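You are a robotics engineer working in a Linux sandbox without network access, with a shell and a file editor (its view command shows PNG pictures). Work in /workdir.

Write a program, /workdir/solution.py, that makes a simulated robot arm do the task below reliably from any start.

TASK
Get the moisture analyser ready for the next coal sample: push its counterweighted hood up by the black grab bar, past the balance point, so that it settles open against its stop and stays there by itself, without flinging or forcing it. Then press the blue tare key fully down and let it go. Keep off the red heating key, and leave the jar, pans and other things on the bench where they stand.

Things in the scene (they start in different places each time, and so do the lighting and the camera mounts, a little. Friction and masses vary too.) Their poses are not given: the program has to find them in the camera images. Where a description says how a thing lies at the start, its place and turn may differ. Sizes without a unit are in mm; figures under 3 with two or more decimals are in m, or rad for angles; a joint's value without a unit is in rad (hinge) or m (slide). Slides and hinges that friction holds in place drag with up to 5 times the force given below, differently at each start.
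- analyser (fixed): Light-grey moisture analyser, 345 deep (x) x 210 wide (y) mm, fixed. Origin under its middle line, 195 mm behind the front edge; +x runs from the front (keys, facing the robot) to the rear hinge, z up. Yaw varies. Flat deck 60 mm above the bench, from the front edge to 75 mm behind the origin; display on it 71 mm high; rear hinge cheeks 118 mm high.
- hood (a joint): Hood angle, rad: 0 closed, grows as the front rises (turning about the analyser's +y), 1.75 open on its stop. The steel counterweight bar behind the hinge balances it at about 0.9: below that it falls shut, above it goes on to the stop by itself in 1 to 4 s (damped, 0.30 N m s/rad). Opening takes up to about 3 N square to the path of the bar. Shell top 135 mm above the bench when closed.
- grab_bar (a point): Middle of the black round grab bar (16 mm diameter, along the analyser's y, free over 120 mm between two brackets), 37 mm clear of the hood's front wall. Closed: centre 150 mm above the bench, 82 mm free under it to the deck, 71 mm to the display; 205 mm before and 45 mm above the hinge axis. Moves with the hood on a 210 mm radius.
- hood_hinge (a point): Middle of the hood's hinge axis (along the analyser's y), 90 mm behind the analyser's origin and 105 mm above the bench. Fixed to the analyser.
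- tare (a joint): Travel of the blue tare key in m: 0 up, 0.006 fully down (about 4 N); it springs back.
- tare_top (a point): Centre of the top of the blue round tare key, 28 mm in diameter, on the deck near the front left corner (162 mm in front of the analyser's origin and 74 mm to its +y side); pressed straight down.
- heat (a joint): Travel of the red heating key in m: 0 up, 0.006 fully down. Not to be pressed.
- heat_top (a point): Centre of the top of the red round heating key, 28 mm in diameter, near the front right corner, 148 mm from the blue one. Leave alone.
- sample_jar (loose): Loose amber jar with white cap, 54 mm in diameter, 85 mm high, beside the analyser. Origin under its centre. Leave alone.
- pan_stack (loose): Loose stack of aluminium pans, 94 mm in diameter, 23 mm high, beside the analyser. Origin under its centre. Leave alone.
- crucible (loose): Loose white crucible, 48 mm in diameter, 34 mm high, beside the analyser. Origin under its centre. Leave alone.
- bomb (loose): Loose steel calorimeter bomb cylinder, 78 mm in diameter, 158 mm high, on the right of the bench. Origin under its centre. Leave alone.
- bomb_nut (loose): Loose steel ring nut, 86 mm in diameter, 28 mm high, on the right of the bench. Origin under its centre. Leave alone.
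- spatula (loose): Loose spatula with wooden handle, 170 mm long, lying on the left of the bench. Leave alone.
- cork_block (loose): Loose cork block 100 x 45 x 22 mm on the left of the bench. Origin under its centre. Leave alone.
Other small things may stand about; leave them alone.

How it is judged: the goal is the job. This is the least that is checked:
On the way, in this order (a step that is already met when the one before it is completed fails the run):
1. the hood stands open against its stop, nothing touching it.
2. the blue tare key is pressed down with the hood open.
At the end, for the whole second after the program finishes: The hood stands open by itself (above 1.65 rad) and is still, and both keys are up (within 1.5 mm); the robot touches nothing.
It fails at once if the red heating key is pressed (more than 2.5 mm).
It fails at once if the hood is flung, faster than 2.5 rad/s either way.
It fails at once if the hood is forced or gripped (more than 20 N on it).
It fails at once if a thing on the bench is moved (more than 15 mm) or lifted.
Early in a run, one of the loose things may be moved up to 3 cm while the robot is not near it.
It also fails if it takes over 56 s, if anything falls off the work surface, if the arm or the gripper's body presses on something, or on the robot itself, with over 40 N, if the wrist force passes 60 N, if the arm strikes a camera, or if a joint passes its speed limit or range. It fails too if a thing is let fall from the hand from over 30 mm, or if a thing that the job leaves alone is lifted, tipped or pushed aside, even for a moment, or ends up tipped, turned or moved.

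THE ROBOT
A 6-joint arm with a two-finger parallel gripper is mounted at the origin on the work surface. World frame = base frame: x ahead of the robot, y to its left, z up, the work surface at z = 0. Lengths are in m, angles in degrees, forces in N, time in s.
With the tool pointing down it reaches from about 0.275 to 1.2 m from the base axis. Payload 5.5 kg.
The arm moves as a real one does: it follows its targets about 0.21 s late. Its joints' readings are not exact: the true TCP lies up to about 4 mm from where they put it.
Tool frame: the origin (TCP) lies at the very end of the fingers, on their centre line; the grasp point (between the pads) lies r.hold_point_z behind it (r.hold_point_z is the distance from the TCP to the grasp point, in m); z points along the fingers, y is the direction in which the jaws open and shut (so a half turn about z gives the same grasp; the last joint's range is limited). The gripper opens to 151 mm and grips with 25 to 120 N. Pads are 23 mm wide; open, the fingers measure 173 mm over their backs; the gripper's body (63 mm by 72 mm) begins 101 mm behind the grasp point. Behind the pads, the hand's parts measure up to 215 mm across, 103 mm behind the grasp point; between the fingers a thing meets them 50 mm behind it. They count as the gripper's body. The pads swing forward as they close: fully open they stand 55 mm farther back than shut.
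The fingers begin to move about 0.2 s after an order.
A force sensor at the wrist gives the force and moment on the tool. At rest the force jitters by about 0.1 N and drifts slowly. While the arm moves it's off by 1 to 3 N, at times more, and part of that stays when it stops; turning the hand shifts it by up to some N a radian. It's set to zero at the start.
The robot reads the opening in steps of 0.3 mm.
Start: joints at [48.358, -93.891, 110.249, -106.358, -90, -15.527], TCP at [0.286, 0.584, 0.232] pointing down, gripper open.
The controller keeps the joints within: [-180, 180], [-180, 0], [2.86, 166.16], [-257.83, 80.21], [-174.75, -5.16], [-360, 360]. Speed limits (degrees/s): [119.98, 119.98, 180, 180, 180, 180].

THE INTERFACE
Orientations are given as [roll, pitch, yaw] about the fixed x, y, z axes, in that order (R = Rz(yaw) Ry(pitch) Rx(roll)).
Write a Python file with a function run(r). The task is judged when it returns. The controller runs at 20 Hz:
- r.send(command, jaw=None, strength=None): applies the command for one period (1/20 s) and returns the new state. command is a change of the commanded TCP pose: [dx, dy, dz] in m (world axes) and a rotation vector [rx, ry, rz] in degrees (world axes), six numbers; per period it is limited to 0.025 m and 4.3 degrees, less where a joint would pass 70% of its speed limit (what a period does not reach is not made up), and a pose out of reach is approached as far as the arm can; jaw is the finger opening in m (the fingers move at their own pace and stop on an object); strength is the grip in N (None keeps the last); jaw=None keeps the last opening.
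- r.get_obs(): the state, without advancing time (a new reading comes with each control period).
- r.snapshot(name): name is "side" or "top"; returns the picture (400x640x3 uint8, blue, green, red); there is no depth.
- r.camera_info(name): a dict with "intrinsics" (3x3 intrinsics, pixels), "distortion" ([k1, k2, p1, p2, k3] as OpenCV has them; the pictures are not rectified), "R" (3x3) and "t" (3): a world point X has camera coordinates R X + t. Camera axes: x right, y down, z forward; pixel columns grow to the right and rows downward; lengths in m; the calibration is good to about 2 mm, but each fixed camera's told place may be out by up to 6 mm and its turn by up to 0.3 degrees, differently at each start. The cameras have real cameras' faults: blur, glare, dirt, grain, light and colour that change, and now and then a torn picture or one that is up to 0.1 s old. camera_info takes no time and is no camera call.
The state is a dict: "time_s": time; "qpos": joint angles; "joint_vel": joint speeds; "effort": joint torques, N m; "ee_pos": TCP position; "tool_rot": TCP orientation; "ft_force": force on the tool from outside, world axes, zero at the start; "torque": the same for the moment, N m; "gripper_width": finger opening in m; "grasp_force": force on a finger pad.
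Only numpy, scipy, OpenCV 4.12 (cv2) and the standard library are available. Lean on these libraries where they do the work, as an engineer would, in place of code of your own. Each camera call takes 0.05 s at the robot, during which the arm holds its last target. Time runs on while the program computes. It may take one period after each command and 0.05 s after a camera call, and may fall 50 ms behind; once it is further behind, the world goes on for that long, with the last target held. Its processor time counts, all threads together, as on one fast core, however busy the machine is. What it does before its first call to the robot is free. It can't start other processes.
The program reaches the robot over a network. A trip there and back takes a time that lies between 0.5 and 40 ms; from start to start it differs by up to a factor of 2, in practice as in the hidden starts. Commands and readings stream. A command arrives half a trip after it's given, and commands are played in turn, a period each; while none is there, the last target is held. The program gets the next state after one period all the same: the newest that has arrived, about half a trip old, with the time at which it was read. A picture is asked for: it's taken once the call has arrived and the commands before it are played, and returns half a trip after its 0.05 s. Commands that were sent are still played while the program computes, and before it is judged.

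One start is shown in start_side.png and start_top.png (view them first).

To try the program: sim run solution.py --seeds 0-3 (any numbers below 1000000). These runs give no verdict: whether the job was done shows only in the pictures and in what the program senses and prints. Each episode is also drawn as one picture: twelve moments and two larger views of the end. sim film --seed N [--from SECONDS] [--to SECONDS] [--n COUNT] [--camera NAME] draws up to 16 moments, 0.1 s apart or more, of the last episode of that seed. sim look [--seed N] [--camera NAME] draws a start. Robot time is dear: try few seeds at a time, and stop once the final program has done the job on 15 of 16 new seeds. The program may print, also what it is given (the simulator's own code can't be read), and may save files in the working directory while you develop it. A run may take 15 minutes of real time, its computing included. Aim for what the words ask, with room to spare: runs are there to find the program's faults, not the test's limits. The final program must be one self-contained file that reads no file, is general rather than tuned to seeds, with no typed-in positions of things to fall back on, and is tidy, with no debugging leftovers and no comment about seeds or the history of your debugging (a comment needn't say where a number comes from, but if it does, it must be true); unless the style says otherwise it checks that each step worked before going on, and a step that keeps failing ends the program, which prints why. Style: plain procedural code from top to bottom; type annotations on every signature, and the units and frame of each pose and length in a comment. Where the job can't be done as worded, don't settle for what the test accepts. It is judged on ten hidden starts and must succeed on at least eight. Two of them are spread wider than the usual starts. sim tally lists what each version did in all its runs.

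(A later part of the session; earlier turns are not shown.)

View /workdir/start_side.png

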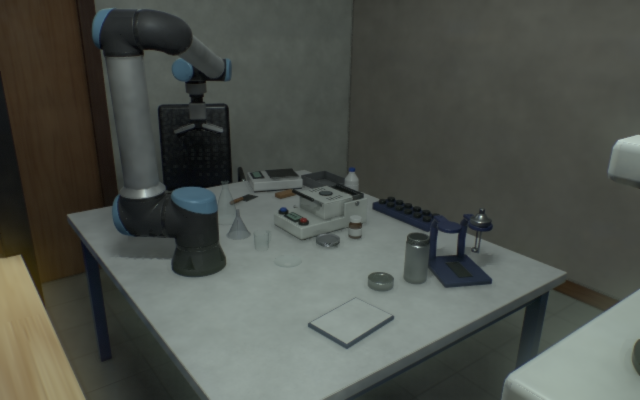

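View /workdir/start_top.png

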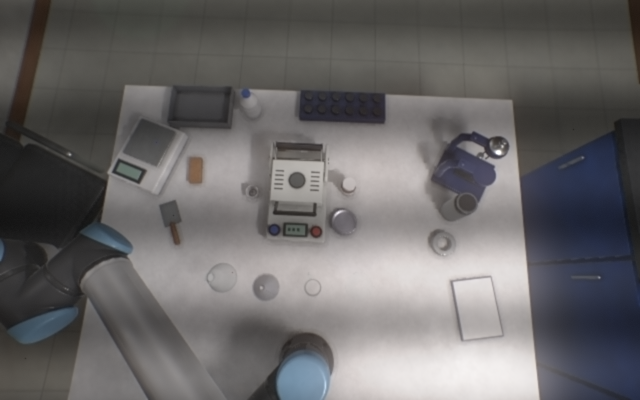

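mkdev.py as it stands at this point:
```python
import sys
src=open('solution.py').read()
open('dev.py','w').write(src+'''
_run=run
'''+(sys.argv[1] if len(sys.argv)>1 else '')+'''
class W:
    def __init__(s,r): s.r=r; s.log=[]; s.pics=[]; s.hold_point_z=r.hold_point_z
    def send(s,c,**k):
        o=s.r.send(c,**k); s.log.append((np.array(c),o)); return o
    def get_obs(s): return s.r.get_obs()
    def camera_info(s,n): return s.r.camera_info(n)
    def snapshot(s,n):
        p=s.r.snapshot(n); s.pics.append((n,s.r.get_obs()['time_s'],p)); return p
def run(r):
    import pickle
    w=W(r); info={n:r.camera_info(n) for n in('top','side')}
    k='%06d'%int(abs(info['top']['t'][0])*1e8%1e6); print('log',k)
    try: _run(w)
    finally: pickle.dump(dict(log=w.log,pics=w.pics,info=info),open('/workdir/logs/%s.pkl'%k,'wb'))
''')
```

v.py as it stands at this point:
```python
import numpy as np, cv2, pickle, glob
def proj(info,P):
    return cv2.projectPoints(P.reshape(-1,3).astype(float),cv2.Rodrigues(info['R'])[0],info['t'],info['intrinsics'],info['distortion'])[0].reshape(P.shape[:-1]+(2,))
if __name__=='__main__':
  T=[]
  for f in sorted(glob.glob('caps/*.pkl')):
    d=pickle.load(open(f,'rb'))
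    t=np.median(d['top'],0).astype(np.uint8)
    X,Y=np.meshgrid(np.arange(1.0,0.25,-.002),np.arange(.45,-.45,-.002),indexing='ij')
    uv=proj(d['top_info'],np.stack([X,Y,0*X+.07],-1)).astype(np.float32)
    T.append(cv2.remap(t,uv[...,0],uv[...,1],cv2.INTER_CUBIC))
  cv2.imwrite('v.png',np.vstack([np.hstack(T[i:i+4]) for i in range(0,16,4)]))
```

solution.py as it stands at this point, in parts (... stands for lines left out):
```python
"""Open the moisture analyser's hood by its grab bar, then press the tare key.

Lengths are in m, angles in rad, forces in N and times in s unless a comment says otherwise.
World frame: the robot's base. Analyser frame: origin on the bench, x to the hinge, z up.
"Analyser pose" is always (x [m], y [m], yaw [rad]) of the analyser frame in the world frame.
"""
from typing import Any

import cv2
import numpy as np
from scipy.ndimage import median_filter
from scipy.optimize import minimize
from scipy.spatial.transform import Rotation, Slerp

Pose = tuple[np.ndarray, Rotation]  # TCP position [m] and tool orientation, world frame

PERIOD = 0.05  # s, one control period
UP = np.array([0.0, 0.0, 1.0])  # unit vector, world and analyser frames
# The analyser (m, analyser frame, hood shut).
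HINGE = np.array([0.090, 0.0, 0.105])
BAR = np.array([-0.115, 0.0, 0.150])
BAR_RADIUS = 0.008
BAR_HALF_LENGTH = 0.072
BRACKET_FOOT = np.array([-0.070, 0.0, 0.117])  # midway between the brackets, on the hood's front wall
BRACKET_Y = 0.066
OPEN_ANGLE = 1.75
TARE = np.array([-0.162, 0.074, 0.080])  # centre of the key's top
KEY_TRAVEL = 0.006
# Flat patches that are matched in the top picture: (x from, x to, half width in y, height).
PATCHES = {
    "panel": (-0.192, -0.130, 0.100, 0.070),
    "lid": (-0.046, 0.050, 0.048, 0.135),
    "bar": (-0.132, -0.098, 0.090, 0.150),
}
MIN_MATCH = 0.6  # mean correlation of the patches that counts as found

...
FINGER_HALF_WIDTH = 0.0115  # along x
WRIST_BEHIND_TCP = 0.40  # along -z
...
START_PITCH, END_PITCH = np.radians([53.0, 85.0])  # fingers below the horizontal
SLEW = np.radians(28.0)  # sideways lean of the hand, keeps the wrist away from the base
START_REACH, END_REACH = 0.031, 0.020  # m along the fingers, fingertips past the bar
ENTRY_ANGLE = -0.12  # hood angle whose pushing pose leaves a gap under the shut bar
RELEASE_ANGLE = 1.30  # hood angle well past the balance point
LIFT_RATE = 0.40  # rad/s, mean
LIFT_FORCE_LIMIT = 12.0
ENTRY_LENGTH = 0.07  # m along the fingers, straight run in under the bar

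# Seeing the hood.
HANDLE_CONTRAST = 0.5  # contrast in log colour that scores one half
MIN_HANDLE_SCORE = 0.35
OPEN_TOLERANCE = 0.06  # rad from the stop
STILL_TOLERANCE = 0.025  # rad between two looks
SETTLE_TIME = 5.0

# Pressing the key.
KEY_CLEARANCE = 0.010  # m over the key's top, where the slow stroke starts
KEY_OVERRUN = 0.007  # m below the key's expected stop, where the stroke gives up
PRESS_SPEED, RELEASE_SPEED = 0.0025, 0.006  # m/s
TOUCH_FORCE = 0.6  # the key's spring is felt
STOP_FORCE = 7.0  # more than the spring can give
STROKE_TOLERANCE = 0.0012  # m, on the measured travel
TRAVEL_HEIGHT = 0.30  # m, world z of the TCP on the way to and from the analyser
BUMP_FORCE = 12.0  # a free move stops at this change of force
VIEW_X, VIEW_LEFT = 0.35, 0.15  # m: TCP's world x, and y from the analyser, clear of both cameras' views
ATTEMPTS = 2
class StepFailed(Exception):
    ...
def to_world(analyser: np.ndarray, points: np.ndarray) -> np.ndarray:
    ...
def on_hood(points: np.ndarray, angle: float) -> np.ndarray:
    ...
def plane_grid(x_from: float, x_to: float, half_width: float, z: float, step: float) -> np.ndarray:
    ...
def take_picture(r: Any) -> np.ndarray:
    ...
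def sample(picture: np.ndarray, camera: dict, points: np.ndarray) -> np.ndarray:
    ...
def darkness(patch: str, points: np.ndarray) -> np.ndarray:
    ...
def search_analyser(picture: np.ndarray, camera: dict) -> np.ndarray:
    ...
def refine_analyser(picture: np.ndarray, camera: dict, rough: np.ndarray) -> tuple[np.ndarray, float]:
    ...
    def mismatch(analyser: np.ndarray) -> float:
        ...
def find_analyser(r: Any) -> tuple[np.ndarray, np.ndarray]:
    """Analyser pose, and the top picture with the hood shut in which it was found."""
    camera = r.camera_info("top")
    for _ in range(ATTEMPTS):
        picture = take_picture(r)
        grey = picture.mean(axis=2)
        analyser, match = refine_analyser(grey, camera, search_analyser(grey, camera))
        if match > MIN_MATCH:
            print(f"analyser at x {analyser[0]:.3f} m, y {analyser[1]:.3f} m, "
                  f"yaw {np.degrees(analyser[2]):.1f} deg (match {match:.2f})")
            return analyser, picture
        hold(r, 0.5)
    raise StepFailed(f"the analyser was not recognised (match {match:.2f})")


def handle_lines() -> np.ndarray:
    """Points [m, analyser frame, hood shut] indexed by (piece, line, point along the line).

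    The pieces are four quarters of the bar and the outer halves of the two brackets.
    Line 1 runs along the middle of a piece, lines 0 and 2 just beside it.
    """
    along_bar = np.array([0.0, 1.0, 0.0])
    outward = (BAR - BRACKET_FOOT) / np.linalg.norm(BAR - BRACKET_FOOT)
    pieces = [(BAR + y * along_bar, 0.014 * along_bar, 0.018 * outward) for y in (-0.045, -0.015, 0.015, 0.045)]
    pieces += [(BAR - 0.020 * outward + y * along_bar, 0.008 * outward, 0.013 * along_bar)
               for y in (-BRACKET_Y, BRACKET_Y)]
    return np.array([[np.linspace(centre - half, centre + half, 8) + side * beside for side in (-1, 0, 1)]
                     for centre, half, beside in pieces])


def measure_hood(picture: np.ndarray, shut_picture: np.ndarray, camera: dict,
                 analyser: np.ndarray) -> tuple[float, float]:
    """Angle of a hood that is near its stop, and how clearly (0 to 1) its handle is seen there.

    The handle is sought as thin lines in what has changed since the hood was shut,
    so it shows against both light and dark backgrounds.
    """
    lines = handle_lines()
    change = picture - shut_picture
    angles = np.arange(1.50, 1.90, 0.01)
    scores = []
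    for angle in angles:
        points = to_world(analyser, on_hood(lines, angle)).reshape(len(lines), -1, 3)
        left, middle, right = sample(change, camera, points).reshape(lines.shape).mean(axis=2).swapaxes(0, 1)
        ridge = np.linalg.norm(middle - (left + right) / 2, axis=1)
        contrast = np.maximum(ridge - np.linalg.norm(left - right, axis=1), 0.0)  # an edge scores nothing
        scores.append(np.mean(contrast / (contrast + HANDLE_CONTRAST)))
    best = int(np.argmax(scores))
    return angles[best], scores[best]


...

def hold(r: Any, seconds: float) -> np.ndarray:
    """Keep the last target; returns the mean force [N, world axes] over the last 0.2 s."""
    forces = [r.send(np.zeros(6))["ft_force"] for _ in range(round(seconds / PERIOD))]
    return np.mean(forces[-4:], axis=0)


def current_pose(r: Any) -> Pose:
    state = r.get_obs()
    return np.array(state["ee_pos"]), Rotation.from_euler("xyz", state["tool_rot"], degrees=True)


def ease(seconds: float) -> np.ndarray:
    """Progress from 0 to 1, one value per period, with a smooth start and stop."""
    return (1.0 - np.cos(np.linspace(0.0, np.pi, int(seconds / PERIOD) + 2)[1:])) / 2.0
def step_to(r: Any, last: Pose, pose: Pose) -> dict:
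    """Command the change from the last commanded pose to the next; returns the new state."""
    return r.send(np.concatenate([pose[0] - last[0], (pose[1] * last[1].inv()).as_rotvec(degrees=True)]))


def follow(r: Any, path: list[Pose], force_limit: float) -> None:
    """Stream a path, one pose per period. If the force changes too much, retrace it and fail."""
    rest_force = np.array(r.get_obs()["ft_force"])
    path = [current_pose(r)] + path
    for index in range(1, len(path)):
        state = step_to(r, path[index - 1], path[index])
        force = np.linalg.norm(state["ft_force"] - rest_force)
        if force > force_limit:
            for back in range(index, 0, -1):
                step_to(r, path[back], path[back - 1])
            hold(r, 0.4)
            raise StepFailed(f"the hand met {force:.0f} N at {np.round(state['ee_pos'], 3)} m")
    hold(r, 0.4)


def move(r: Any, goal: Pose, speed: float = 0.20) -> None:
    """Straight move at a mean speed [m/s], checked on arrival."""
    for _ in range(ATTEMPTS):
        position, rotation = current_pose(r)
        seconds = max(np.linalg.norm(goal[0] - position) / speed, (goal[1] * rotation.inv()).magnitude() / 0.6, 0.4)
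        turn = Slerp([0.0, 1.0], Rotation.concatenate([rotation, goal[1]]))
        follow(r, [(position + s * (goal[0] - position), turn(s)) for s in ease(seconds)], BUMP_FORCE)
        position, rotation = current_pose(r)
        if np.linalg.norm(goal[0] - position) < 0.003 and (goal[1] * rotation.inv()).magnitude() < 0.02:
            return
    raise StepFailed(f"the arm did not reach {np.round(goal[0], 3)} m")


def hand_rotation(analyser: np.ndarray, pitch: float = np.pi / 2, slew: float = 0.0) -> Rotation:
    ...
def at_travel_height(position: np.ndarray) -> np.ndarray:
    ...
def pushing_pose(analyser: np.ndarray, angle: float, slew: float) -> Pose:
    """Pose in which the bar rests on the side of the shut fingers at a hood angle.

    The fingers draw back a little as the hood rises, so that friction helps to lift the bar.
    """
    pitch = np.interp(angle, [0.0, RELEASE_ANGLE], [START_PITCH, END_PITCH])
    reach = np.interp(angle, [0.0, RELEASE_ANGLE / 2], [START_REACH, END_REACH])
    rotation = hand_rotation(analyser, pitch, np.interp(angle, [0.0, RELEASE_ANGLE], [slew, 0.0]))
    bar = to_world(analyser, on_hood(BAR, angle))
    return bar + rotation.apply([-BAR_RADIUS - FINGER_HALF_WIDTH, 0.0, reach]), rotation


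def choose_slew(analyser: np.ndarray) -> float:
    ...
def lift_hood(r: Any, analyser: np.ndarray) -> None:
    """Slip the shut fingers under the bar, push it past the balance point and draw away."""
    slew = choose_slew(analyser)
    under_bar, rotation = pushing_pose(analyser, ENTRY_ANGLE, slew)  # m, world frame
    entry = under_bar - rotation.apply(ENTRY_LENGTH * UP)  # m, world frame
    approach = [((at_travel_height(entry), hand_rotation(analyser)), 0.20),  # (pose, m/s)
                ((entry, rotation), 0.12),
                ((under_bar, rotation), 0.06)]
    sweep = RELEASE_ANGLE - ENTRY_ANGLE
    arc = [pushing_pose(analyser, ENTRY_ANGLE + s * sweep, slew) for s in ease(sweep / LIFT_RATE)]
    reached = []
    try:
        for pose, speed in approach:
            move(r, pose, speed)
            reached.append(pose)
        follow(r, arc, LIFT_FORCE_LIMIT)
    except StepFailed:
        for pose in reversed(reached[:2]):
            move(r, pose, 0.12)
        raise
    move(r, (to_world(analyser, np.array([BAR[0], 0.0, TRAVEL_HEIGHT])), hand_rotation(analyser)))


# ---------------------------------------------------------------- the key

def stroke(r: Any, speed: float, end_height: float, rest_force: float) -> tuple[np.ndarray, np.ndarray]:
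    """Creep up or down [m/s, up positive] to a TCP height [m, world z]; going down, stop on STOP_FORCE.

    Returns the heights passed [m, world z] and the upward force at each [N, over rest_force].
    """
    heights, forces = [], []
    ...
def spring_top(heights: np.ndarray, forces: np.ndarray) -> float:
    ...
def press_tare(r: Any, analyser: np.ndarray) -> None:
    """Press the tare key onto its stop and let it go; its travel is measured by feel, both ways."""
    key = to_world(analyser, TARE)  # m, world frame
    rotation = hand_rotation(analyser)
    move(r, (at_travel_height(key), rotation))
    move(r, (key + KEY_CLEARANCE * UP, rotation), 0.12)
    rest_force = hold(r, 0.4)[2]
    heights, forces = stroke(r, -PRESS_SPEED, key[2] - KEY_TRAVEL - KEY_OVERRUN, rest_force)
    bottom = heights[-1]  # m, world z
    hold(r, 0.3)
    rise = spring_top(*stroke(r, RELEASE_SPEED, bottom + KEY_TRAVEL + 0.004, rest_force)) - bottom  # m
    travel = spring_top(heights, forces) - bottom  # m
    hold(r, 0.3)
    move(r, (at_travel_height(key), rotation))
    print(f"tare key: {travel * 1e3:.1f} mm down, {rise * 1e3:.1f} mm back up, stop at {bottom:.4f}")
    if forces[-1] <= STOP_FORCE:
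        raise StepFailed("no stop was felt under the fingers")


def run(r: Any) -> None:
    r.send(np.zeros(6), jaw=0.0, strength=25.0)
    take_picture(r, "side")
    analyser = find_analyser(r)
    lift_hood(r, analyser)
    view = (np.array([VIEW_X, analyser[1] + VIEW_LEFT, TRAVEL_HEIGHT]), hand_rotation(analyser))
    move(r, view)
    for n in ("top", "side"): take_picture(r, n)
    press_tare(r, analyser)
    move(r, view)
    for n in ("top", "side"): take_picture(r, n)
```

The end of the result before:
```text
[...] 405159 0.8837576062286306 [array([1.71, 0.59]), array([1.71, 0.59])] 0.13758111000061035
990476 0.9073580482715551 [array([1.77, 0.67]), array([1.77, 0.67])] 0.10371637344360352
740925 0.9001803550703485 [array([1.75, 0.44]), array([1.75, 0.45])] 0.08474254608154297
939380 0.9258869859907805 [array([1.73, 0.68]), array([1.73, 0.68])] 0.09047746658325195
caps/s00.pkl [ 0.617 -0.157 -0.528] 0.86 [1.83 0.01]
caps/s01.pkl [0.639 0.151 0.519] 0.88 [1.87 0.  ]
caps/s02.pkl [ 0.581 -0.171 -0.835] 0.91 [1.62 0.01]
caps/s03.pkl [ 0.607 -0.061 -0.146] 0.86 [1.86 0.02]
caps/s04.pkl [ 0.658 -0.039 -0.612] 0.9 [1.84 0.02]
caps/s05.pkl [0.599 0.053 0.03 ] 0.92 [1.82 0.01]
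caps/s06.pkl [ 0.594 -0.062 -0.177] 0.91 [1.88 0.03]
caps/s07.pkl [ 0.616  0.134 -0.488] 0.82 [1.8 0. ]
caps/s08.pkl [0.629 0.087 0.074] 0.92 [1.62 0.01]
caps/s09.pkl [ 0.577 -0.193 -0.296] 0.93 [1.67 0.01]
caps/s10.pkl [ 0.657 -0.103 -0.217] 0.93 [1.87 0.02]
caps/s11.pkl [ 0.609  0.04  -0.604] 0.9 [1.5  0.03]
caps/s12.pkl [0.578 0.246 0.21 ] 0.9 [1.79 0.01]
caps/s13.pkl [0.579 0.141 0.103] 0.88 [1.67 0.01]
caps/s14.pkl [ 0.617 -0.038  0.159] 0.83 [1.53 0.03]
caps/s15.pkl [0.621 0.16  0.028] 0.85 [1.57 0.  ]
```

```bash
cd /workdir; python3 - <<'E'
s=open('solution.py').read()
s=s.replace("import median_filter","import median_filter, uniform_filter1d")
s=s.replace("from typing import Any","from typing import Any, Callable")
s=s.replace('''    best = int(np.argmax(scores))
''','''    scores = uniform_filter1d(scores, 9)  # the bar is about this many angle steps thick
    best = int(np.argmax(scores))
''')
s=s.replace("MIN_HANDLE_SCORE = 0.35","MIN_HANDLE_SCORE = 0.15")
s=s.replace("SETTLE_TIME = 5.0","SETTLE_TIME = 4.0  # longest wait for the hood to come to rest")
s=s.replace('''    hold(r, 0.3)
    rise''','''    r.send(np.array([0.0, 0.0, 2 * PRESS_SPEED * PERIOD, 0.0, 0.0, 0.0]))  # take back part of the arm's lag
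    hold(r, 0.3)
    rise''')
s=s.replace('''    slew = choose_slew(analyser)
    under''','''    if r.get_obs()["gripper_width"] > 0.003:
        raise StepFailed("the fingers did not shut")
    slew = choose_slew(analyser)
    under''')
s=s.replace('''# ---------------------------------------------------------------- the key
''','''def confirm_open(r: Any, analyser: np.ndarray, shut_picture: np.ndarray) -> None:
    """Stand clear and wait until two looks in a row show the hood at rest on its stop."""
    move(r, (np.array([VIEW_X, analyser[1] + VIEW_LEFT, TRAVEL_HEIGHT]), hand_rotation(analyser)))
    camera = r.camera_info("top")
    deadline = r.get_obs()["time_s"] + SETTLE_TIME
    last_angle = np.inf
    while True:
        angle, score = measure_hood(take_picture(r), shut_picture, camera, analyser)
        on_stop = score > MIN_HANDLE_SCORE and abs(angle - OPEN_ANGLE) < OPEN_TOLERANCE
        if on_stop and abs(angle - last_angle) < STILL_TOLERANCE:
            print(f"hood at rest at {angle:.2f} rad (score {score:.2f})")
            return
        if r.get_obs()["time_s"] > deadline:
            raise StepFailed(f"the hood was not seen on its stop (best {angle:.2f} rad, score {score:.2f})")
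        last_angle = angle if on_stop else np.inf
        hold(r, 0.4)


def open_hood(r: Any, analyser: np.ndarray, shut_picture: np.ndarray) -> None:
    """Lift the hood and see that it has gone on to its stop."""
    lift_hood(r, analyser)
    confirm_open(r, analyser, shut_picture)


# ---------------------------------------------------------------- the key
''')
a=s.index('    print(f"tare key')
s=s[:a]+'''    if forces[-1] <= STOP_FORCE:
        raise StepFailed("no stop was felt under the fingers")
    if abs(travel - KEY_TRAVEL) > STROKE_TOLERANCE:
        raise StepFailed(f"the key went down {travel * 1e3:.1f} mm, which is not its full travel")
    if rise < KEY_TRAVEL - STROKE_TOLERANCE:
        raise StepFailed(f"the key came back up only {rise * 1e3:.1f} mm")
    print(f"tare key went {travel * 1e3:.1f} mm down and {rise * 1e3:.1f} mm back up")


# ---------------------------------------------------------------- the job

def attempt(name: str, step: Callable[..., Any], *arguments: Any) -> Any:
    """Result of a step, which is tried again if it fails."""
    for _ in range(ATTEMPTS):
        try:
            return step(*arguments)
        except StepFailed as failure:
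            print(f"{name}: {failure}")
    raise StepFailed(f"{name} failed {ATTEMPTS} times")


def run(r: Any) -> None:
    """Find the analyser, open its hood, press the tare key and stand clear."""
    r.send(np.zeros(6), jaw=0.0, strength=25.0)
    hold(r, 0.8)
    try:
        analyser, shut_picture = attempt("finding the analyser", find_analyser, r)
        attempt("opening the hood", open_hood, r, analyser, shut_picture)
        attempt("pressing the tare key", press_tare, r, analyser)
        confirm_open(r, analyser, shut_picture)
        print("done: the hood is open and the tare key has been pressed")
    except StepFailed as failure:
        print(f"stopped: {failure}")
'''
a=s.index("    for _ in range(ATTEMPTS):\n        picture");b=s.index("def handle_lines")
s=s[:a]+'''    picture = take_picture(r)
    grey = picture.mean(axis=2)
    analyser, match = refine_analyser(grey, camera, search_analyser(grey, camera))
    if not match > MIN_MATCH:
        raise StepFailed(f"it was not recognised (match {match:.2f})")
    print(f"analyser at x {analyser[0]:.3f} m, y {analyser[1]:.3f} m, "
          f"yaw {np.degrees(analyser[2]):.1f} deg (match {match:.2f})")
    return analyser, picture


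'''+s[b:]
s=s.replace('''def current_pose(r: Any) -> Pose:
''','''def current_pose(r: Any) -> Pose:
    """The TCP's pose as the joints read it (m, world frame)."""
''')
s=s.replace("OPEN_ANGLE = 1.75\n","").replace("KEY_TRAVEL = 0.006\n","KEY_TRAVEL = 0.006\nOPEN_ANGLE = 1.75  # rad, the hood on its stop\n")
s=s.replace('''Pose in which the bar rests''','''Pose (m, world frame) in which the bar rests''')
s=s.replace('"""Straight move at a mean speed [m/s], checked','"""Straight move to a pose (m, world frame) at a mean speed [m/s], checked')
s=s.replace("Stream a path, one pose per period. If the force changes too much, retrace it and fail.","Stream poses (m, world frame), one per period. If the force changes too much, retrace them and fail.")
s=s.replace("last commanded pose to the next;","last commanded pose to the next (m, world frame);")
open('solution.py','w').write(s)
E
python3 mkdev.py; sim run dev.py --seeds 100-103
```

```text
seed 100: ran (32.88 s, 0.23 s of it while the program computed)
  peaks (forces smoothed over 0.04 s; joint_speed as a share of its limit): {'wrist_N': 13.9, 'joint_speed': 0.45}
  printed:
    log 048320
    analyser at x 0.633 m, y -0.072 m, yaw -6.4 deg (match 0.91)
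    hood at rest at 1.74 rad (score 0.47)
    tare key went 6.2 mm down and 6.3 mm back up
    hood at rest at 1.74 rad (score 0.48)
    done: the hood is open and the tare key has been pressed
seed 101: ran (34.02 s, 0.28 s of it while the program computed)
  peaks (forces smoothed over 0.04 s; joint_speed as a share of its limit): {'wrist_N': 13.47, 'joint_speed': 0.33}
  printed:
    log 772421
    analyser at x 0.667 m, y -0.039 m, yaw 23.8 deg (match 0.92)
    hood at rest at 1.73 rad (score 0.50)
    tare key went 6.2 mm down and 6.3 mm back up
    hood at rest at 1.73 rad (score 0.50)
    done: the hood is open and the tare key has been pressed
seed 102: ran (31.98 s, 0.31 s of it while the program computed)
  peaks (forces smoothed over 0.04 s; joint_speed as a share of its limit): {'wrist_N': 15.91, 'joint_speed': 0.41}
  printed:
    log 851464
    analyser at x 0.593 m, y 0.067 m, yaw 2.6 deg (match 0.87)
    hood at rest at 1.75 rad (score 0.58)
    tare key went 6.3 mm down and 6.2 mm back up
    hood at rest at 1.75 rad (score 0.59)
    done: the hood is open and the tare key has been pressed
seed 103: ran (32.41 s, 0.34 s of it while the program computed)
  peaks (forces smoothed over 0.04 s; joint_speed as a share of its limit): {'wrist_N': 13.19, 'joint_speed': 0.45}
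  printed:
    log 462461
    analyser at x 0.634 m, y 0.040 m, yaw 3.0 deg (match 0.90)
    hood at rest at 1.74 rad (score 0.51)
    tare key went 6.2 mm down and 6.4 mm back up
    hood at rest at 1.74 rad (score 0.51)
    done: the hood is open and the tare key has been pressed
seed 100 drawn, picture: /workdir/pics/film_29_100.png
seed 101 drawn, picture: /workdir/pics/film_29_101.png
seed 102 drawn, picture: /workdir/pics/film_29_102.png
seed 103 drawn, picture: /workdir/pics/film_29_103.png
4 run
```

View /workdir/pics/film_29_101.png

```bash
cd /workdir; sim film --seed 102 --from 6 --to 12.5 --n 12 --camera side; cat solution.py; awk 'length>120' solution.py
```

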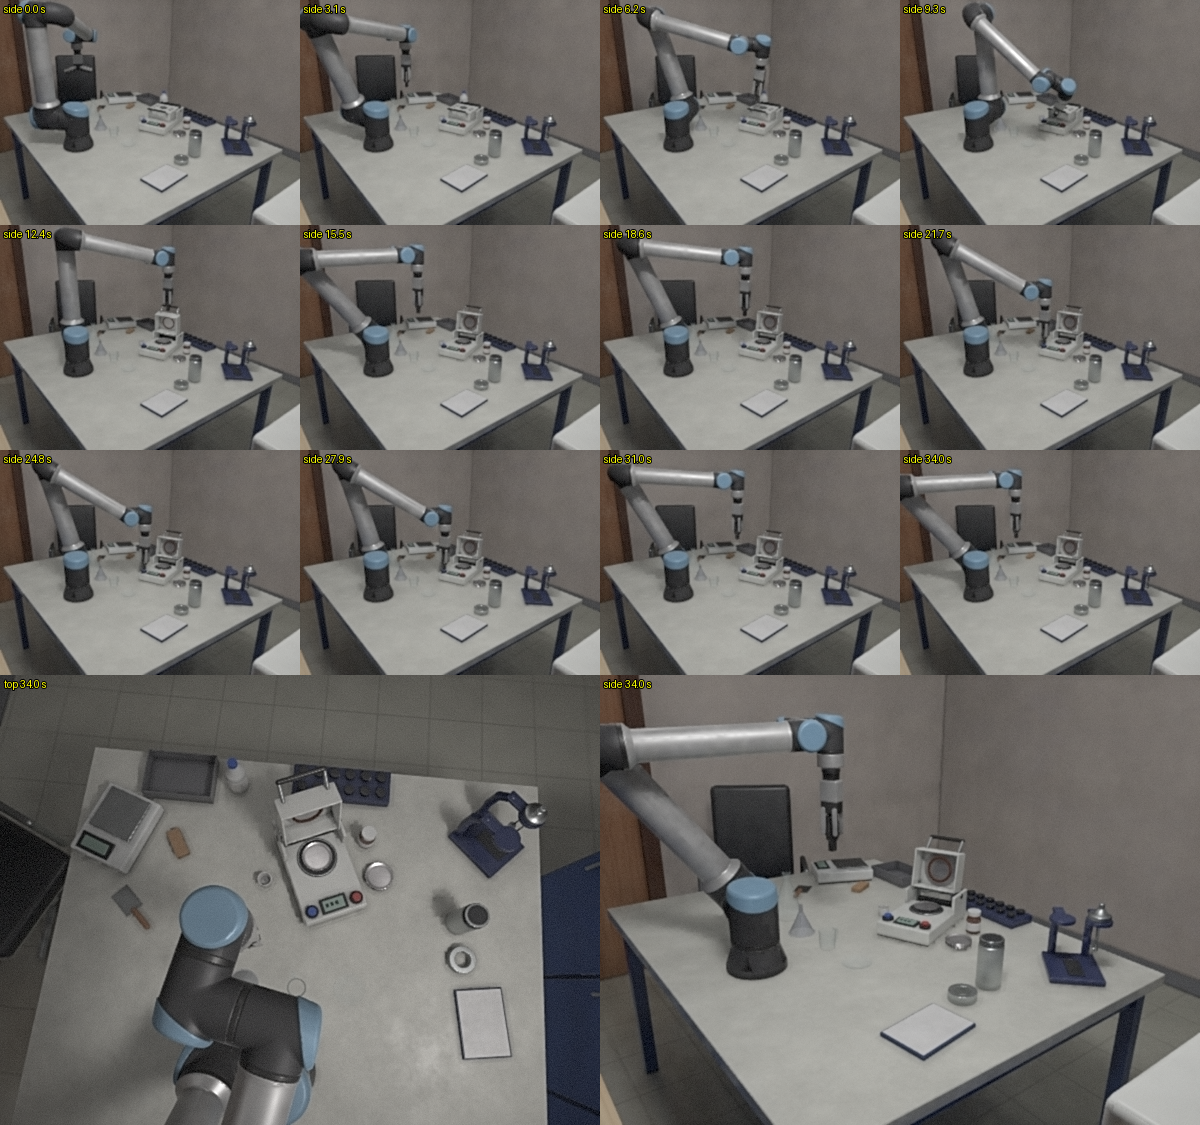

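```text
picture: /workdir/pics/part_0_102.png
"""Open the moisture analyser's hood by its grab bar, then press the tare key.

Lengths are in m, angles in rad, forces in N and times in s unless a comment says otherwise.
World frame: the robot's base. Analyser frame: origin on the bench, x to the hinge, z up.
"Analyser pose" is always (x [m], y [m], yaw [rad]) of the analyser frame in the world frame.
"""
from typing import Any, Callable

import cv2
import numpy as np
from scipy.ndimage import median_filter, uniform_filter1d
from scipy.optimize import minimize
from scipy.spatial.transform import Rotation, Slerp

Pose = tuple[np.ndarray, Rotation]  # TCP position [m] and tool orientation, world frame

PERIOD = 0.05  # s, one control period
UP = np.array([0.0, 0.0, 1.0])  # unit vector, world and analyser frames

# The analyser (m, analyser frame, hood shut).
HINGE = np.array([0.090, 0.0, 0.105])
BAR = np.array([-0.115, 0.0, 0.150])
BAR_RADIUS = 0.008
BAR_HALF_LENGTH = 0.072
BRACKET_FOOT = np.array([-0.070, 0.0, 0.117])  # midway between the brackets, on the hood's front wall
BRACKET_Y = 0.066
TARE = np.array([-0.162, 0.074, 0.080])  # centre of the key's top
KEY_TRAVEL = 0.006
OPEN_ANGLE = 1.75  # rad, the hood on its stop
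# Flat patches that are matched in the top picture: (x from, x to, half width in y, height).
PATCHES = {
    "panel": (-0.192, -0.130, 0.100, 0.070),
    "lid": (-0.046, 0.050, 0.048, 0.135),
    "bar": (-0.132, -0.098, 0.090, 0.150),
}
MIN_MATCH = 0.6  # mean correlation of the patches that counts as found

# The hand, fingers shut (m, tool frame).
FINGER_HALF_WIDTH = 0.0115  # along x
WRIST_BEHIND_TCP = 0.40  # along -z

# Lifting the hood.
START_PITCH, END_PITCH = np.radians([53.0, 85.0])  # fingers below the horizontal
SLEW = np.radians(28.0)  # sideways lean of the hand, keeps the wrist away from the base
START_REACH, END_REACH = 0.031, 0.020  # m along the fingers, fingertips past the bar
ENTRY_ANGLE = -0.12  # hood angle whose pushing pose leaves a gap under the shut bar
RELEASE_ANGLE = 1.30  # hood angle well past the balance point
LIFT_RATE = 0.40  # rad/s, mean
LIFT_FORCE_LIMIT = 12.0
ENTRY_LENGTH = 0.07  # m along the fingers, straight run in under the bar

# Seeing the hood.
HANDLE_CONTRAST = 0.5  # contrast in log colour that scores one half
MIN_HANDLE_SCORE = 0.15
OPEN_TOLERANCE = 0.06  # rad from the stop
STILL_TOLERANCE = 0.025  # rad between two looks
SETTLE_TIME = 4.0  # longest wait for the hood to come to rest

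# Pressing the key.
KEY_CLEARANCE = 0.010  # m over the key's top, where the slow stroke starts
KEY_OVERRUN = 0.007  # m below the key's expected stop, where the stroke gives up
PRESS_SPEED, RELEASE_SPEED = 0.0025, 0.006  # m/s
TOUCH_FORCE = 0.6  # the key's spring is felt
STOP_FORCE = 7.0  # more than the spring can give
STROKE_TOLERANCE = 0.0012  # m, on the measured travel

TRAVEL_HEIGHT = 0.30  # m, world z of the TCP on the way to and from the analyser
BUMP_FORCE = 12.0  # a free move stops at this change of force
VIEW_X, VIEW_LEFT = 0.35, 0.15  # m: TCP's world x, and y from the analyser, clear of both cameras' views
ATTEMPTS = 2


class StepFailed(Exception):
    """A step did not work; the message says why."""


# ---------------------------------------------------------------- geometry and vision

def to_world(analyser: np.ndarray, points: np.ndarray) -> np.ndarray:
    """Points [m] of shape (..., 3) from the analyser frame into the world frame."""
    turn = Rotation.from_euler("z", analyser[2]).as_matrix()
    return points @ turn.T + [analyser[0], analyser[1], 0.0]


def on_hood(points: np.ndarray, angle: float) -> np.ndarray:
    """Where points of the shut hood [m, analyser frame] are at a hood angle."""
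    return HINGE + (points - HINGE) @ Rotation.from_euler("y", angle).as_matrix().T


def plane_grid(x_from: float, x_to: float, half_width: float, z: float, step: float) -> np.ndarray:
    """Level grid of points [m, caller's frame]; rows run along x and columns along y."""
    x, y = np.meshgrid(np.arange(x_from, x_to + step / 2, step),
                       np.arange(-half_width, half_width + step / 2, step), indexing="ij")
    return np.stack([x, y, np.full_like(x, z)], axis=-1)


def take_picture(r: Any) -> np.ndarray:
    """Log of the colours in the median of three top pictures; the median drops a torn one."""
    return np.log(np.median([r.snapshot("top") for _ in range(3)], axis=0).astype(np.float32) + 5.0)


def sample(picture: np.ndarray, camera: dict, points: np.ndarray) -> np.ndarray:
    """Picture values at a (rows, columns, 3) array of points [m, world frame]."""
    pixels, _ = cv2.projectPoints(points.reshape(-1, 3), cv2.Rodrigues(camera["R"])[0], camera["t"],
                                  camera["intrinsics"], camera["distortion"])
    pixels = pixels.reshape(*points.shape[:2], 2).astype(np.float32)
    return cv2.remap(picture, pixels, None, cv2.INTER_LINEAR, borderMode=cv2.BORDER_REPLICATE)


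def darkness(patch: str, points: np.ndarray) -> np.ndarray:
    """Expected darkness (0 to 1) of a patch at points [m, analyser frame]."""
    x, y = points[..., 0], np.abs(points[..., 1])
    if patch == "panel":
        keys = np.hypot(x - TARE[0], y - TARE[1]) < 0.021
        display = (np.abs(x + 0.1605) < 0.024) & (y < 0.042)
        screen = (np.abs(x + 0.1605) < 0.017) & (y < 0.035)
        return 1.0 * (keys | display) - 0.6 * screen
    if patch == "lid":
        return 1.0 * (np.hypot(x - 0.0025, y) < 0.029)  # the round window
    return 1.0 * ((np.abs(x - BAR[0]) < BAR_RADIUS) & (y < BAR_HALF_LENGTH))


def search_analyser(picture: np.ndarray, camera: dict) -> np.ndarray:
    """Rough analyser pose: match the patches, at every yaw, over the bench ahead of the robot."""
    step, half = 0.006, 0.228  # m: grid step and half size of a template
    bench = {name: plane_grid(0.12, 1.20, 0.72, box[3], step) for name, box in PATCHES.items()}
    views = {name: sample(picture, camera, points) for name, points in bench.items()}
    offsets = plane_grid(-half, half, half, 0.0, step)  # m, world axes, from the analyser's origin
    best_score, best = -np.inf, np.zeros(3)
    for yaw in np.radians(np.arange(-84, 85, 6)):
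        local = to_world(np.array([0.0, 0.0, -yaw]), offsets)  # m, analyser frame
        score = 0.0
        for name, (x_from, x_to, half_width, _) in PATCHES.items():
            inside = (local[..., 0] > x_from) & (local[..., 0] < x_to) & (np.abs(local[..., 1]) < half_width)
            template = -darkness(name, local)
            template = ((template - template[inside].mean()) * inside).astype(np.float32)
            response = cv2.matchTemplate(views[name], template / np.linalg.norm(template), cv2.TM_CCORR)
            score = score + np.sqrt(np.maximum(response, 0.0))  # the root favours a match of all patches
        _, peak, _, (column, row) = cv2.minMaxLoc(score)
        if peak > best_score:
            best_score, best = peak, np.append(bench["panel"][row, column, :2] + half, yaw)
    return best


def refine_analyser(picture: np.ndarray, camera: dict, rough: np.ndarray) -> tuple[np.ndarray, float]:
    """Analyser pose that correlates best with the picture, and that correlation."""
    grids = {name: plane_grid(*box, 0.002) for name, box in PATCHES.items()}
    templates = {name: cv2.GaussianBlur(darkness(name, grid), (0, 0), 1.3) for name, grid in grids.items()}

    def mismatch(analyser: np.ndarray) -> float:
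        return np.mean([np.corrcoef(sample(picture, camera, to_world(analyser, grid)).ravel(),
                                    templates[name].ravel())[0, 1] for name, grid in grids.items()])

    simplex = np.vstack([rough, rough + np.diag([0.004, 0.004, 0.04])])
    fit = minimize(mismatch, rough, method="Nelder-Mead",
                   options={"initial_simplex": simplex, "xatol": 5e-4, "fatol": 1e-3, "maxfev": 150})
    return fit.x, -fit.fun


def find_analyser(r: Any) -> tuple[np.ndarray, np.ndarray]:
    """Analyser pose, and the top picture with the hood shut in which it was found."""
    camera = r.camera_info("top")
    picture = take_picture(r)
    grey = picture.mean(axis=2)
    analyser, match = refine_analyser(grey, camera, search_analyser(grey, camera))
    if not match > MIN_MATCH:
        raise StepFailed(f"it was not recognised (match {match:.2f})")
    print(f"analyser at x {analyser[0]:.3f} m, y {analyser[1]:.3f} m, "
          f"yaw {np.degrees(analyser[2]):.1f} deg (match {match:.2f})")
    return analyser, picture


def handle_lines() -> np.ndarray:
    """Points [m, analyser frame, hood shut] indexed by (piece, line, point along the line).

    The pieces are four quarters of the bar and the outer halves of the two brackets.
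    Line 1 runs along the middle of a piece, lines 0 and 2 just beside it.
    """
    along_bar = np.array([0.0, 1.0, 0.0])
    outward = (BAR - BRACKET_FOOT) / np.linalg.norm(BAR - BRACKET_FOOT)
    pieces = [(BAR + y * along_bar, 0.014 * along_bar, 0.018 * outward) for y in (-0.045, -0.015, 0.015, 0.045)]
    pieces += [(BAR - 0.020 * outward + y * along_bar, 0.008 * outward, 0.013 * along_bar)
               for y in (-BRACKET_Y, BRACKET_Y)]
    return np.array([[np.linspace(centre - half, centre + half, 8) + side * beside for side in (-1, 0, 1)]
                     for centre, half, beside in pieces])


def measure_hood(picture: np.ndarray, shut_picture: np.ndarray, camera: dict,
                 analyser: np.ndarray) -> tuple[float, float]:
    """Angle of a hood that is near its stop, and how clearly (0 to 1) its handle is seen there.

    The handle is sought as thin lines in what has changed since the hood was shut,
    so it shows against both light and dark backgrounds.
    """
    lines = handle_lines()
    change = picture - shut_picture
    angles = np.arange(1.50, 1.90, 0.01)
    scores = []
    for angle in angles:
        points = to_world(analyser, on_hood(lines, angle)).reshape(len(lines), -1, 3)
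        left, middle, right = sample(change, camera, points).reshape(lines.shape).mean(axis=2).swapaxes(0, 1)
        ridge = np.linalg.norm(middle - (left + right) / 2, axis=1)
        contrast = np.maximum(ridge - np.linalg.norm(left - right, axis=1), 0.0)  # an edge scores nothing
        scores.append(np.mean(contrast / (contrast + HANDLE_CONTRAST)))
    scores = uniform_filter1d(scores, 9)  # the bar is about this many angle steps thick
    best = int(np.argmax(scores))
    return angles[best], scores[best]


# ---------------------------------------------------------------- motion

def hold(r: Any, seconds: float) -> np.ndarray:
    """Keep the last target; returns the mean force [N, world axes] over the last 0.2 s."""
    forces = [r.send(np.zeros(6))["ft_force"] for _ in range(round(seconds / PERIOD))]
    return np.mean(forces[-4:], axis=0)


def current_pose(r: Any) -> Pose:
    """The TCP's pose as the joints read it (m, world frame)."""
    state = r.get_obs()
    return np.array(state["ee_pos"]), Rotation.from_euler("xyz", state["tool_rot"], degrees=True)


def ease(seconds: float) -> np.ndarray:
    """Progress from 0 to 1, one value per period, with a smooth start and stop."""
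    return (1.0 - np.cos(np.linspace(0.0, np.pi, int(seconds / PERIOD) + 2)[1:])) / 2.0


def step_to(r: Any, last: Pose, pose: Pose) -> dict:
    """Command the change from the last commanded pose to the next (m, world frame); returns the new state."""
    return r.send(np.concatenate([pose[0] - last[0], (pose[1] * last[1].inv()).as_rotvec(degrees=True)]))


def follow(r: Any, path: list[Pose], force_limit: float) -> None:
    """Stream poses (m, world frame), one per period. If the force changes too much, retrace them and fail."""
    rest_force = np.array(r.get_obs()["ft_force"])
    path = [current_pose(r)] + path
    for index in range(1, len(path)):
        state = step_to(r, path[index - 1], path[index])
        force = np.linalg.norm(state["ft_force"] - rest_force)
        if force > force_limit:
            for back in range(index, 0, -1):
                step_to(r, path[back], path[back - 1])
            hold(r, 0.4)
            raise StepFailed(f"the hand met {force:.0f} N at {np.round(state['ee_pos'], 3)} m")
    hold(r, 0.4)


def move(r: Any, goal: Pose, speed: float = 0.20) -> None:
    """Straight move to a pose (m, world frame) at a mean speed [m/s], checked on arrival."""
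    for _ in range(ATTEMPTS):
        position, rotation = current_pose(r)
        seconds = max(np.linalg.norm(goal[0] - position) / speed, (goal[1] * rotation.inv()).magnitude() / 0.6, 0.4)
        turn = Slerp([0.0, 1.0], Rotation.concatenate([rotation, goal[1]]))
        follow(r, [(position + s * (goal[0] - position), turn(s)) for s in ease(seconds)], BUMP_FORCE)
        position, rotation = current_pose(r)
        if np.linalg.norm(goal[0] - position) < 0.003 and (goal[1] * rotation.inv()).magnitude() < 0.02:
            return
    raise StepFailed(f"the arm did not reach {np.round(goal[0], 3)} m")


def hand_rotation(analyser: np.ndarray, pitch: float = np.pi / 2, slew: float = 0.0) -> Rotation:
    """Tool orientation (world frame): fingers toward the hinge, `pitch` below the horizontal.

    The slew turns the hand about the normal of the fingers' upper side, which stays parallel to the bar.
    """
    return Rotation.from_euler("ZYX", [analyser[2], pitch - np.pi / 2, np.pi + slew])


def at_travel_height(position: np.ndarray) -> np.ndarray:
    """The point [m, world frame] at travel height over a position [m, world frame]."""
    return np.array([position[0], position[1], TRAVEL_HEIGHT])


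# ---------------------------------------------------------------- the hood

def pushing_pose(analyser: np.ndarray, angle: float, slew: float) -> Pose:
    """Pose (m, world frame) in which the bar rests on the side of the shut fingers at a hood angle.

    The fingers draw back a little as the hood rises, so that friction helps to lift the bar.
    """
    pitch = np.interp(angle, [0.0, RELEASE_ANGLE], [START_PITCH, END_PITCH])
    reach = np.interp(angle, [0.0, RELEASE_ANGLE / 2], [START_REACH, END_REACH])
    rotation = hand_rotation(analyser, pitch, np.interp(angle, [0.0, RELEASE_ANGLE], [slew, 0.0]))
    bar = to_world(analyser, on_hood(BAR, angle))
    return bar + rotation.apply([-BAR_RADIUS - FINGER_HALF_WIDTH, 0.0, reach]), rotation


def choose_slew(analyser: np.ndarray) -> float:
    """The lean, left or right, that puts the wrist farther from the base axis."""
    distances = []
    for slew in (-SLEW, SLEW):
        position, rotation = pushing_pose(analyser, 0.0, slew)
        distances.append(np.linalg.norm((position - rotation.apply(WRIST_BEHIND_TCP * UP))[:2]))
    return (-SLEW, SLEW)[int(np.argmax(distances))]


def lift_hood(r: Any, analyser: np.ndarray) -> None:
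    """Slip the shut fingers under the bar, push it past the balance point and draw away."""
    if r.get_obs()["gripper_width"] > 0.003:
        raise StepFailed("the fingers did not shut")
    slew = choose_slew(analyser)
    under_bar, rotation = pushing_pose(analyser, ENTRY_ANGLE, slew)  # m, world frame
    entry = under_bar - rotation.apply(ENTRY_LENGTH * UP)  # m, world frame
    approach = [((at_travel_height(entry), hand_rotation(analyser)), 0.20),  # (pose, m/s)
                ((entry, rotation), 0.12),
                ((under_bar, rotation), 0.06)]
    sweep = RELEASE_ANGLE - ENTRY_ANGLE
    arc = [pushing_pose(analyser, ENTRY_ANGLE + s * sweep, slew) for s in ease(sweep / LIFT_RATE)]
    reached = []
    try:
        for pose, speed in approach:
            move(r, pose, speed)
            reached.append(pose)
        follow(r, arc, LIFT_FORCE_LIMIT)
    except StepFailed:
        for pose in reversed(reached[:2]):
            move(r, pose, 0.12)
        raise
    move(r, (to_world(analyser, np.array([BAR[0], 0.0, TRAVEL_HEIGHT])), hand_rotation(analyser)))


def confirm_open(r: Any, analyser: np.ndarray, shut_picture: np.ndarray) -> None:
    """Stand clear and wait until two looks in a row show the hood at rest on its stop."""
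    move(r, (np.array([VIEW_X, analyser[1] + VIEW_LEFT, TRAVEL_HEIGHT]), hand_rotation(analyser)))
    camera = r.camera_info("top")
    deadline = r.get_obs()["time_s"] + SETTLE_TIME
    last_angle = np.inf
    while True:
        angle, score = measure_hood(take_picture(r), shut_picture, camera, analyser)
        on_stop = score > MIN_HANDLE_SCORE and abs(angle - OPEN_ANGLE) < OPEN_TOLERANCE
        if on_stop and abs(angle - last_angle) < STILL_TOLERANCE:
            print(f"hood at rest at {angle:.2f} rad (score {score:.2f})")
            return
        if r.get_obs()["time_s"] > deadline:
            raise StepFailed(f"the hood was not seen on its stop (best {angle:.2f} rad, score {score:.2f})")
        last_angle = angle if on_stop else np.inf
        hold(r, 0.4)


def open_hood(r: Any, analyser: np.ndarray, shut_picture: np.ndarray) -> None:
    """Lift the hood and see that it has gone on to its stop."""
    lift_hood(r, analyser)
    confirm_open(r, analyser, shut_picture)


# ---------------------------------------------------------------- the key

def stroke(r: Any, speed: float, end_height: float, rest_force: float) -> tuple[np.ndarray, np.ndarray]:
    """Creep up or down [m/s, up positive] to a TCP height [m, world z]; going down, stop on STOP_FORCE.

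    Returns the heights passed [m, world z] and the upward force at each [N, over rest_force].
    """
    heights, forces = [], []
    for _ in range(max(1, round((end_height - current_pose(r)[0][2]) / (speed * PERIOD)))):
        state = r.send(np.array([0.0, 0.0, speed * PERIOD, 0.0, 0.0, 0.0]))
        heights.append(state["ee_pos"][2])
        forces.append(state["ft_force"][2] - rest_force)
        if speed < 0.0 and forces[-1] > STOP_FORCE:
            break
    return np.array(heights), np.array(forces)


def spring_top(heights: np.ndarray, forces: np.ndarray) -> float:
    """Lowest height [m, world z] of a stroke at which the key's spring is not felt."""
    free = median_filter(forces, size=5, mode="nearest") < TOUCH_FORCE
    return heights[free].min(initial=heights.max())


def press_tare(r: Any, analyser: np.ndarray) -> None:
    """Press the tare key onto its stop and let it go; its travel is measured by feel, both ways."""
    key = to_world(analyser, TARE)  # m, world frame
    rotation = hand_rotation(analyser)
    move(r, (at_travel_height(key), rotation))
    move(r, (key + KEY_CLEARANCE * UP, rotation), 0.12)
    rest_force = hold(r, 0.4)[2]
    heights, forces = stroke(r, -PRESS_SPEED, key[2] - KEY_TRAVEL - KEY_OVERRUN, rest_force)
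    bottom = heights[-1]  # m, world z
    r.send(np.array([0.0, 0.0, 2 * PRESS_SPEED * PERIOD, 0.0, 0.0, 0.0]))  # take back part of the arm's lag
    hold(r, 0.3)
    rise = spring_top(*stroke(r, RELEASE_SPEED, bottom + KEY_TRAVEL + 0.004, rest_force)) - bottom  # m
    travel = spring_top(heights, forces) - bottom  # m
    hold(r, 0.3)
    move(r, (at_travel_height(key), rotation))
    if forces[-1] <= STOP_FORCE:
        raise StepFailed("no stop was felt under the fingers")
    if abs(travel - KEY_TRAVEL) > STROKE_TOLERANCE:
        raise StepFailed(f"the key went down {travel * 1e3:.1f} mm, which is not its full travel")
    if rise < KEY_TRAVEL - STROKE_TOLERANCE:
        raise StepFailed(f"the key came back up only {rise * 1e3:.1f} mm")
    print(f"tare key went {travel * 1e3:.1f} mm down and {rise * 1e3:.1f} mm back up")


# ---------------------------------------------------------------- the job

def attempt(name: str, step: Callable[..., Any], *arguments: Any) -> Any:
    """Result of a step, which is tried again if it fails."""
    for _ in range(ATTEMPTS):
        try:
            return step(*arguments)
        except StepFailed as failure:
            print(f"{name}: {failure}")
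    raise StepFailed(f"{name} failed {ATTEMPTS} times")


def run(r: Any) -> None:
    """Find the analyser, open its hood, press the tare key and stand clear."""
    r.send(np.zeros(6), jaw=0.0, strength=25.0)
    hold(r, 0.8)
    try:
        analyser, shut_picture = attempt("finding the analyser", find_analyser, r)
        attempt("opening the hood", open_hood, r, analyser, shut_picture)
        attempt("pressing the tare key", press_tare, r, analyser)
        confirm_open(r, analyser, shut_picture)
        print("done: the hood is open and the tare key has been pressed")
    except StepFailed as failure:
        print(f"stopped: {failure}")
```

View /workdir/pics/part_0_102.png

```bash
cd /workdir; cat > chk.py <<'E'
import pickle,numpy as np,cv2
T=[]
for k in ('405159','990476','740925','939380','048320','772421','851464','462461'):
    d=pickle.load(open('logs/%s.pkl'%k,'rb'))
    q=np.array([o['qpos'] for c,o in d['log']]);F=np.array([o['ft_force'] for c,o in d['log']]);t=np.array([o['time_s'] for c,o in d['log']])
    print(k,q.min(0).round(),q.max(0).round(),'max F before 15 s %.1f'%np.linalg.norm(F[t<15],axis=1).max())
    P=[p for m,t,p in d['pics'] if m=='top'];L=lambda P:np.log(np.median(P,0).astype(np.float32)+10)
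    T.append(np.clip(128+(L(P[-3:])-L(P[:3]))[60:360,80:560]*200,0,255).astype(np.uint8))
cv2.imwrite('v.png',np.vstack([np.hstack(T[:4]),np.hstack(T[4:])]))
d=pickle.load(open('caps/s05.pkl','rb'))
from v import proj
im=cv2.resize(np.median(d['side'],0).astype(np.uint8)[140:300,90:330],None,fx=5,fy=5,interpolation=cv2.INTER_CUBIC)
cv2.imwrite('v2.png',im)
E
python3 chk.py
```

View /workdir/v.png

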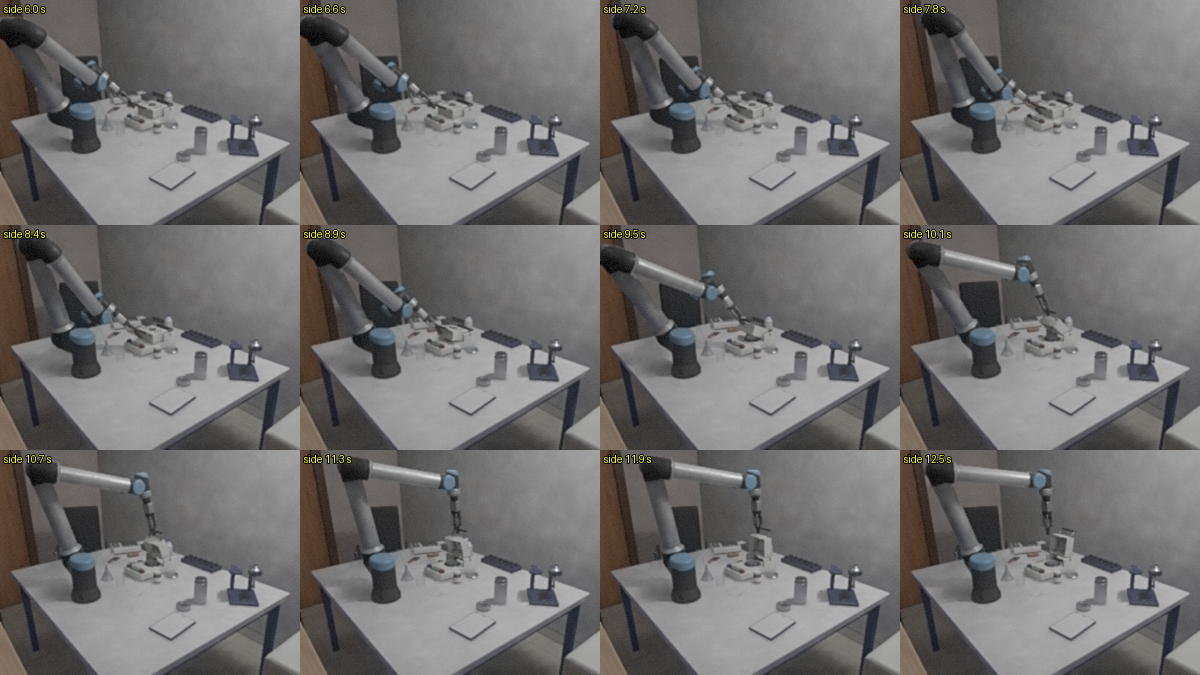

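```text
405159 [ -48. -116.  103. -121.  -90.  -96.] [ 48. -92. 141. -93. -49. -11.] max F before 15 s 4.7
990476 [ -34. -129.  108. -136. -135.  -16.] [ 48. -91. 139. -86. -90.  68.] max F before 15 s 3.3
740925 [ -19. -127.  103. -138. -135.  -16.] [ 48. -87. 134. -87. -90.  65.] max F before 15 s 4.8
939380 [ -27. -129.  102. -182. -125.  -16.] [ 48. -91. 152. -86. -89.  13.] max F before 15 s 3.1
048320 [ -75. -128.  105. -121.  -90.  -85.] [ 48. -94. 152. -86. -46. -10.] max F before 15 s 4.4
772421 [ -60. -127.  102. -122.  -90. -104.] [ 48. -91. 136. -87. -53. -16.] max F before 15 s 6.4
851464 [ -14. -125.  109. -179. -127.  -16.] [ 48. -94. 158. -90. -89.  16.] max F before 15 s 8.7
462461 [ -16. -123.  105. -185. -123.  -19.] [ 48. -94. 157. -90. -89.   8.] max F before 15 s 4.0
```

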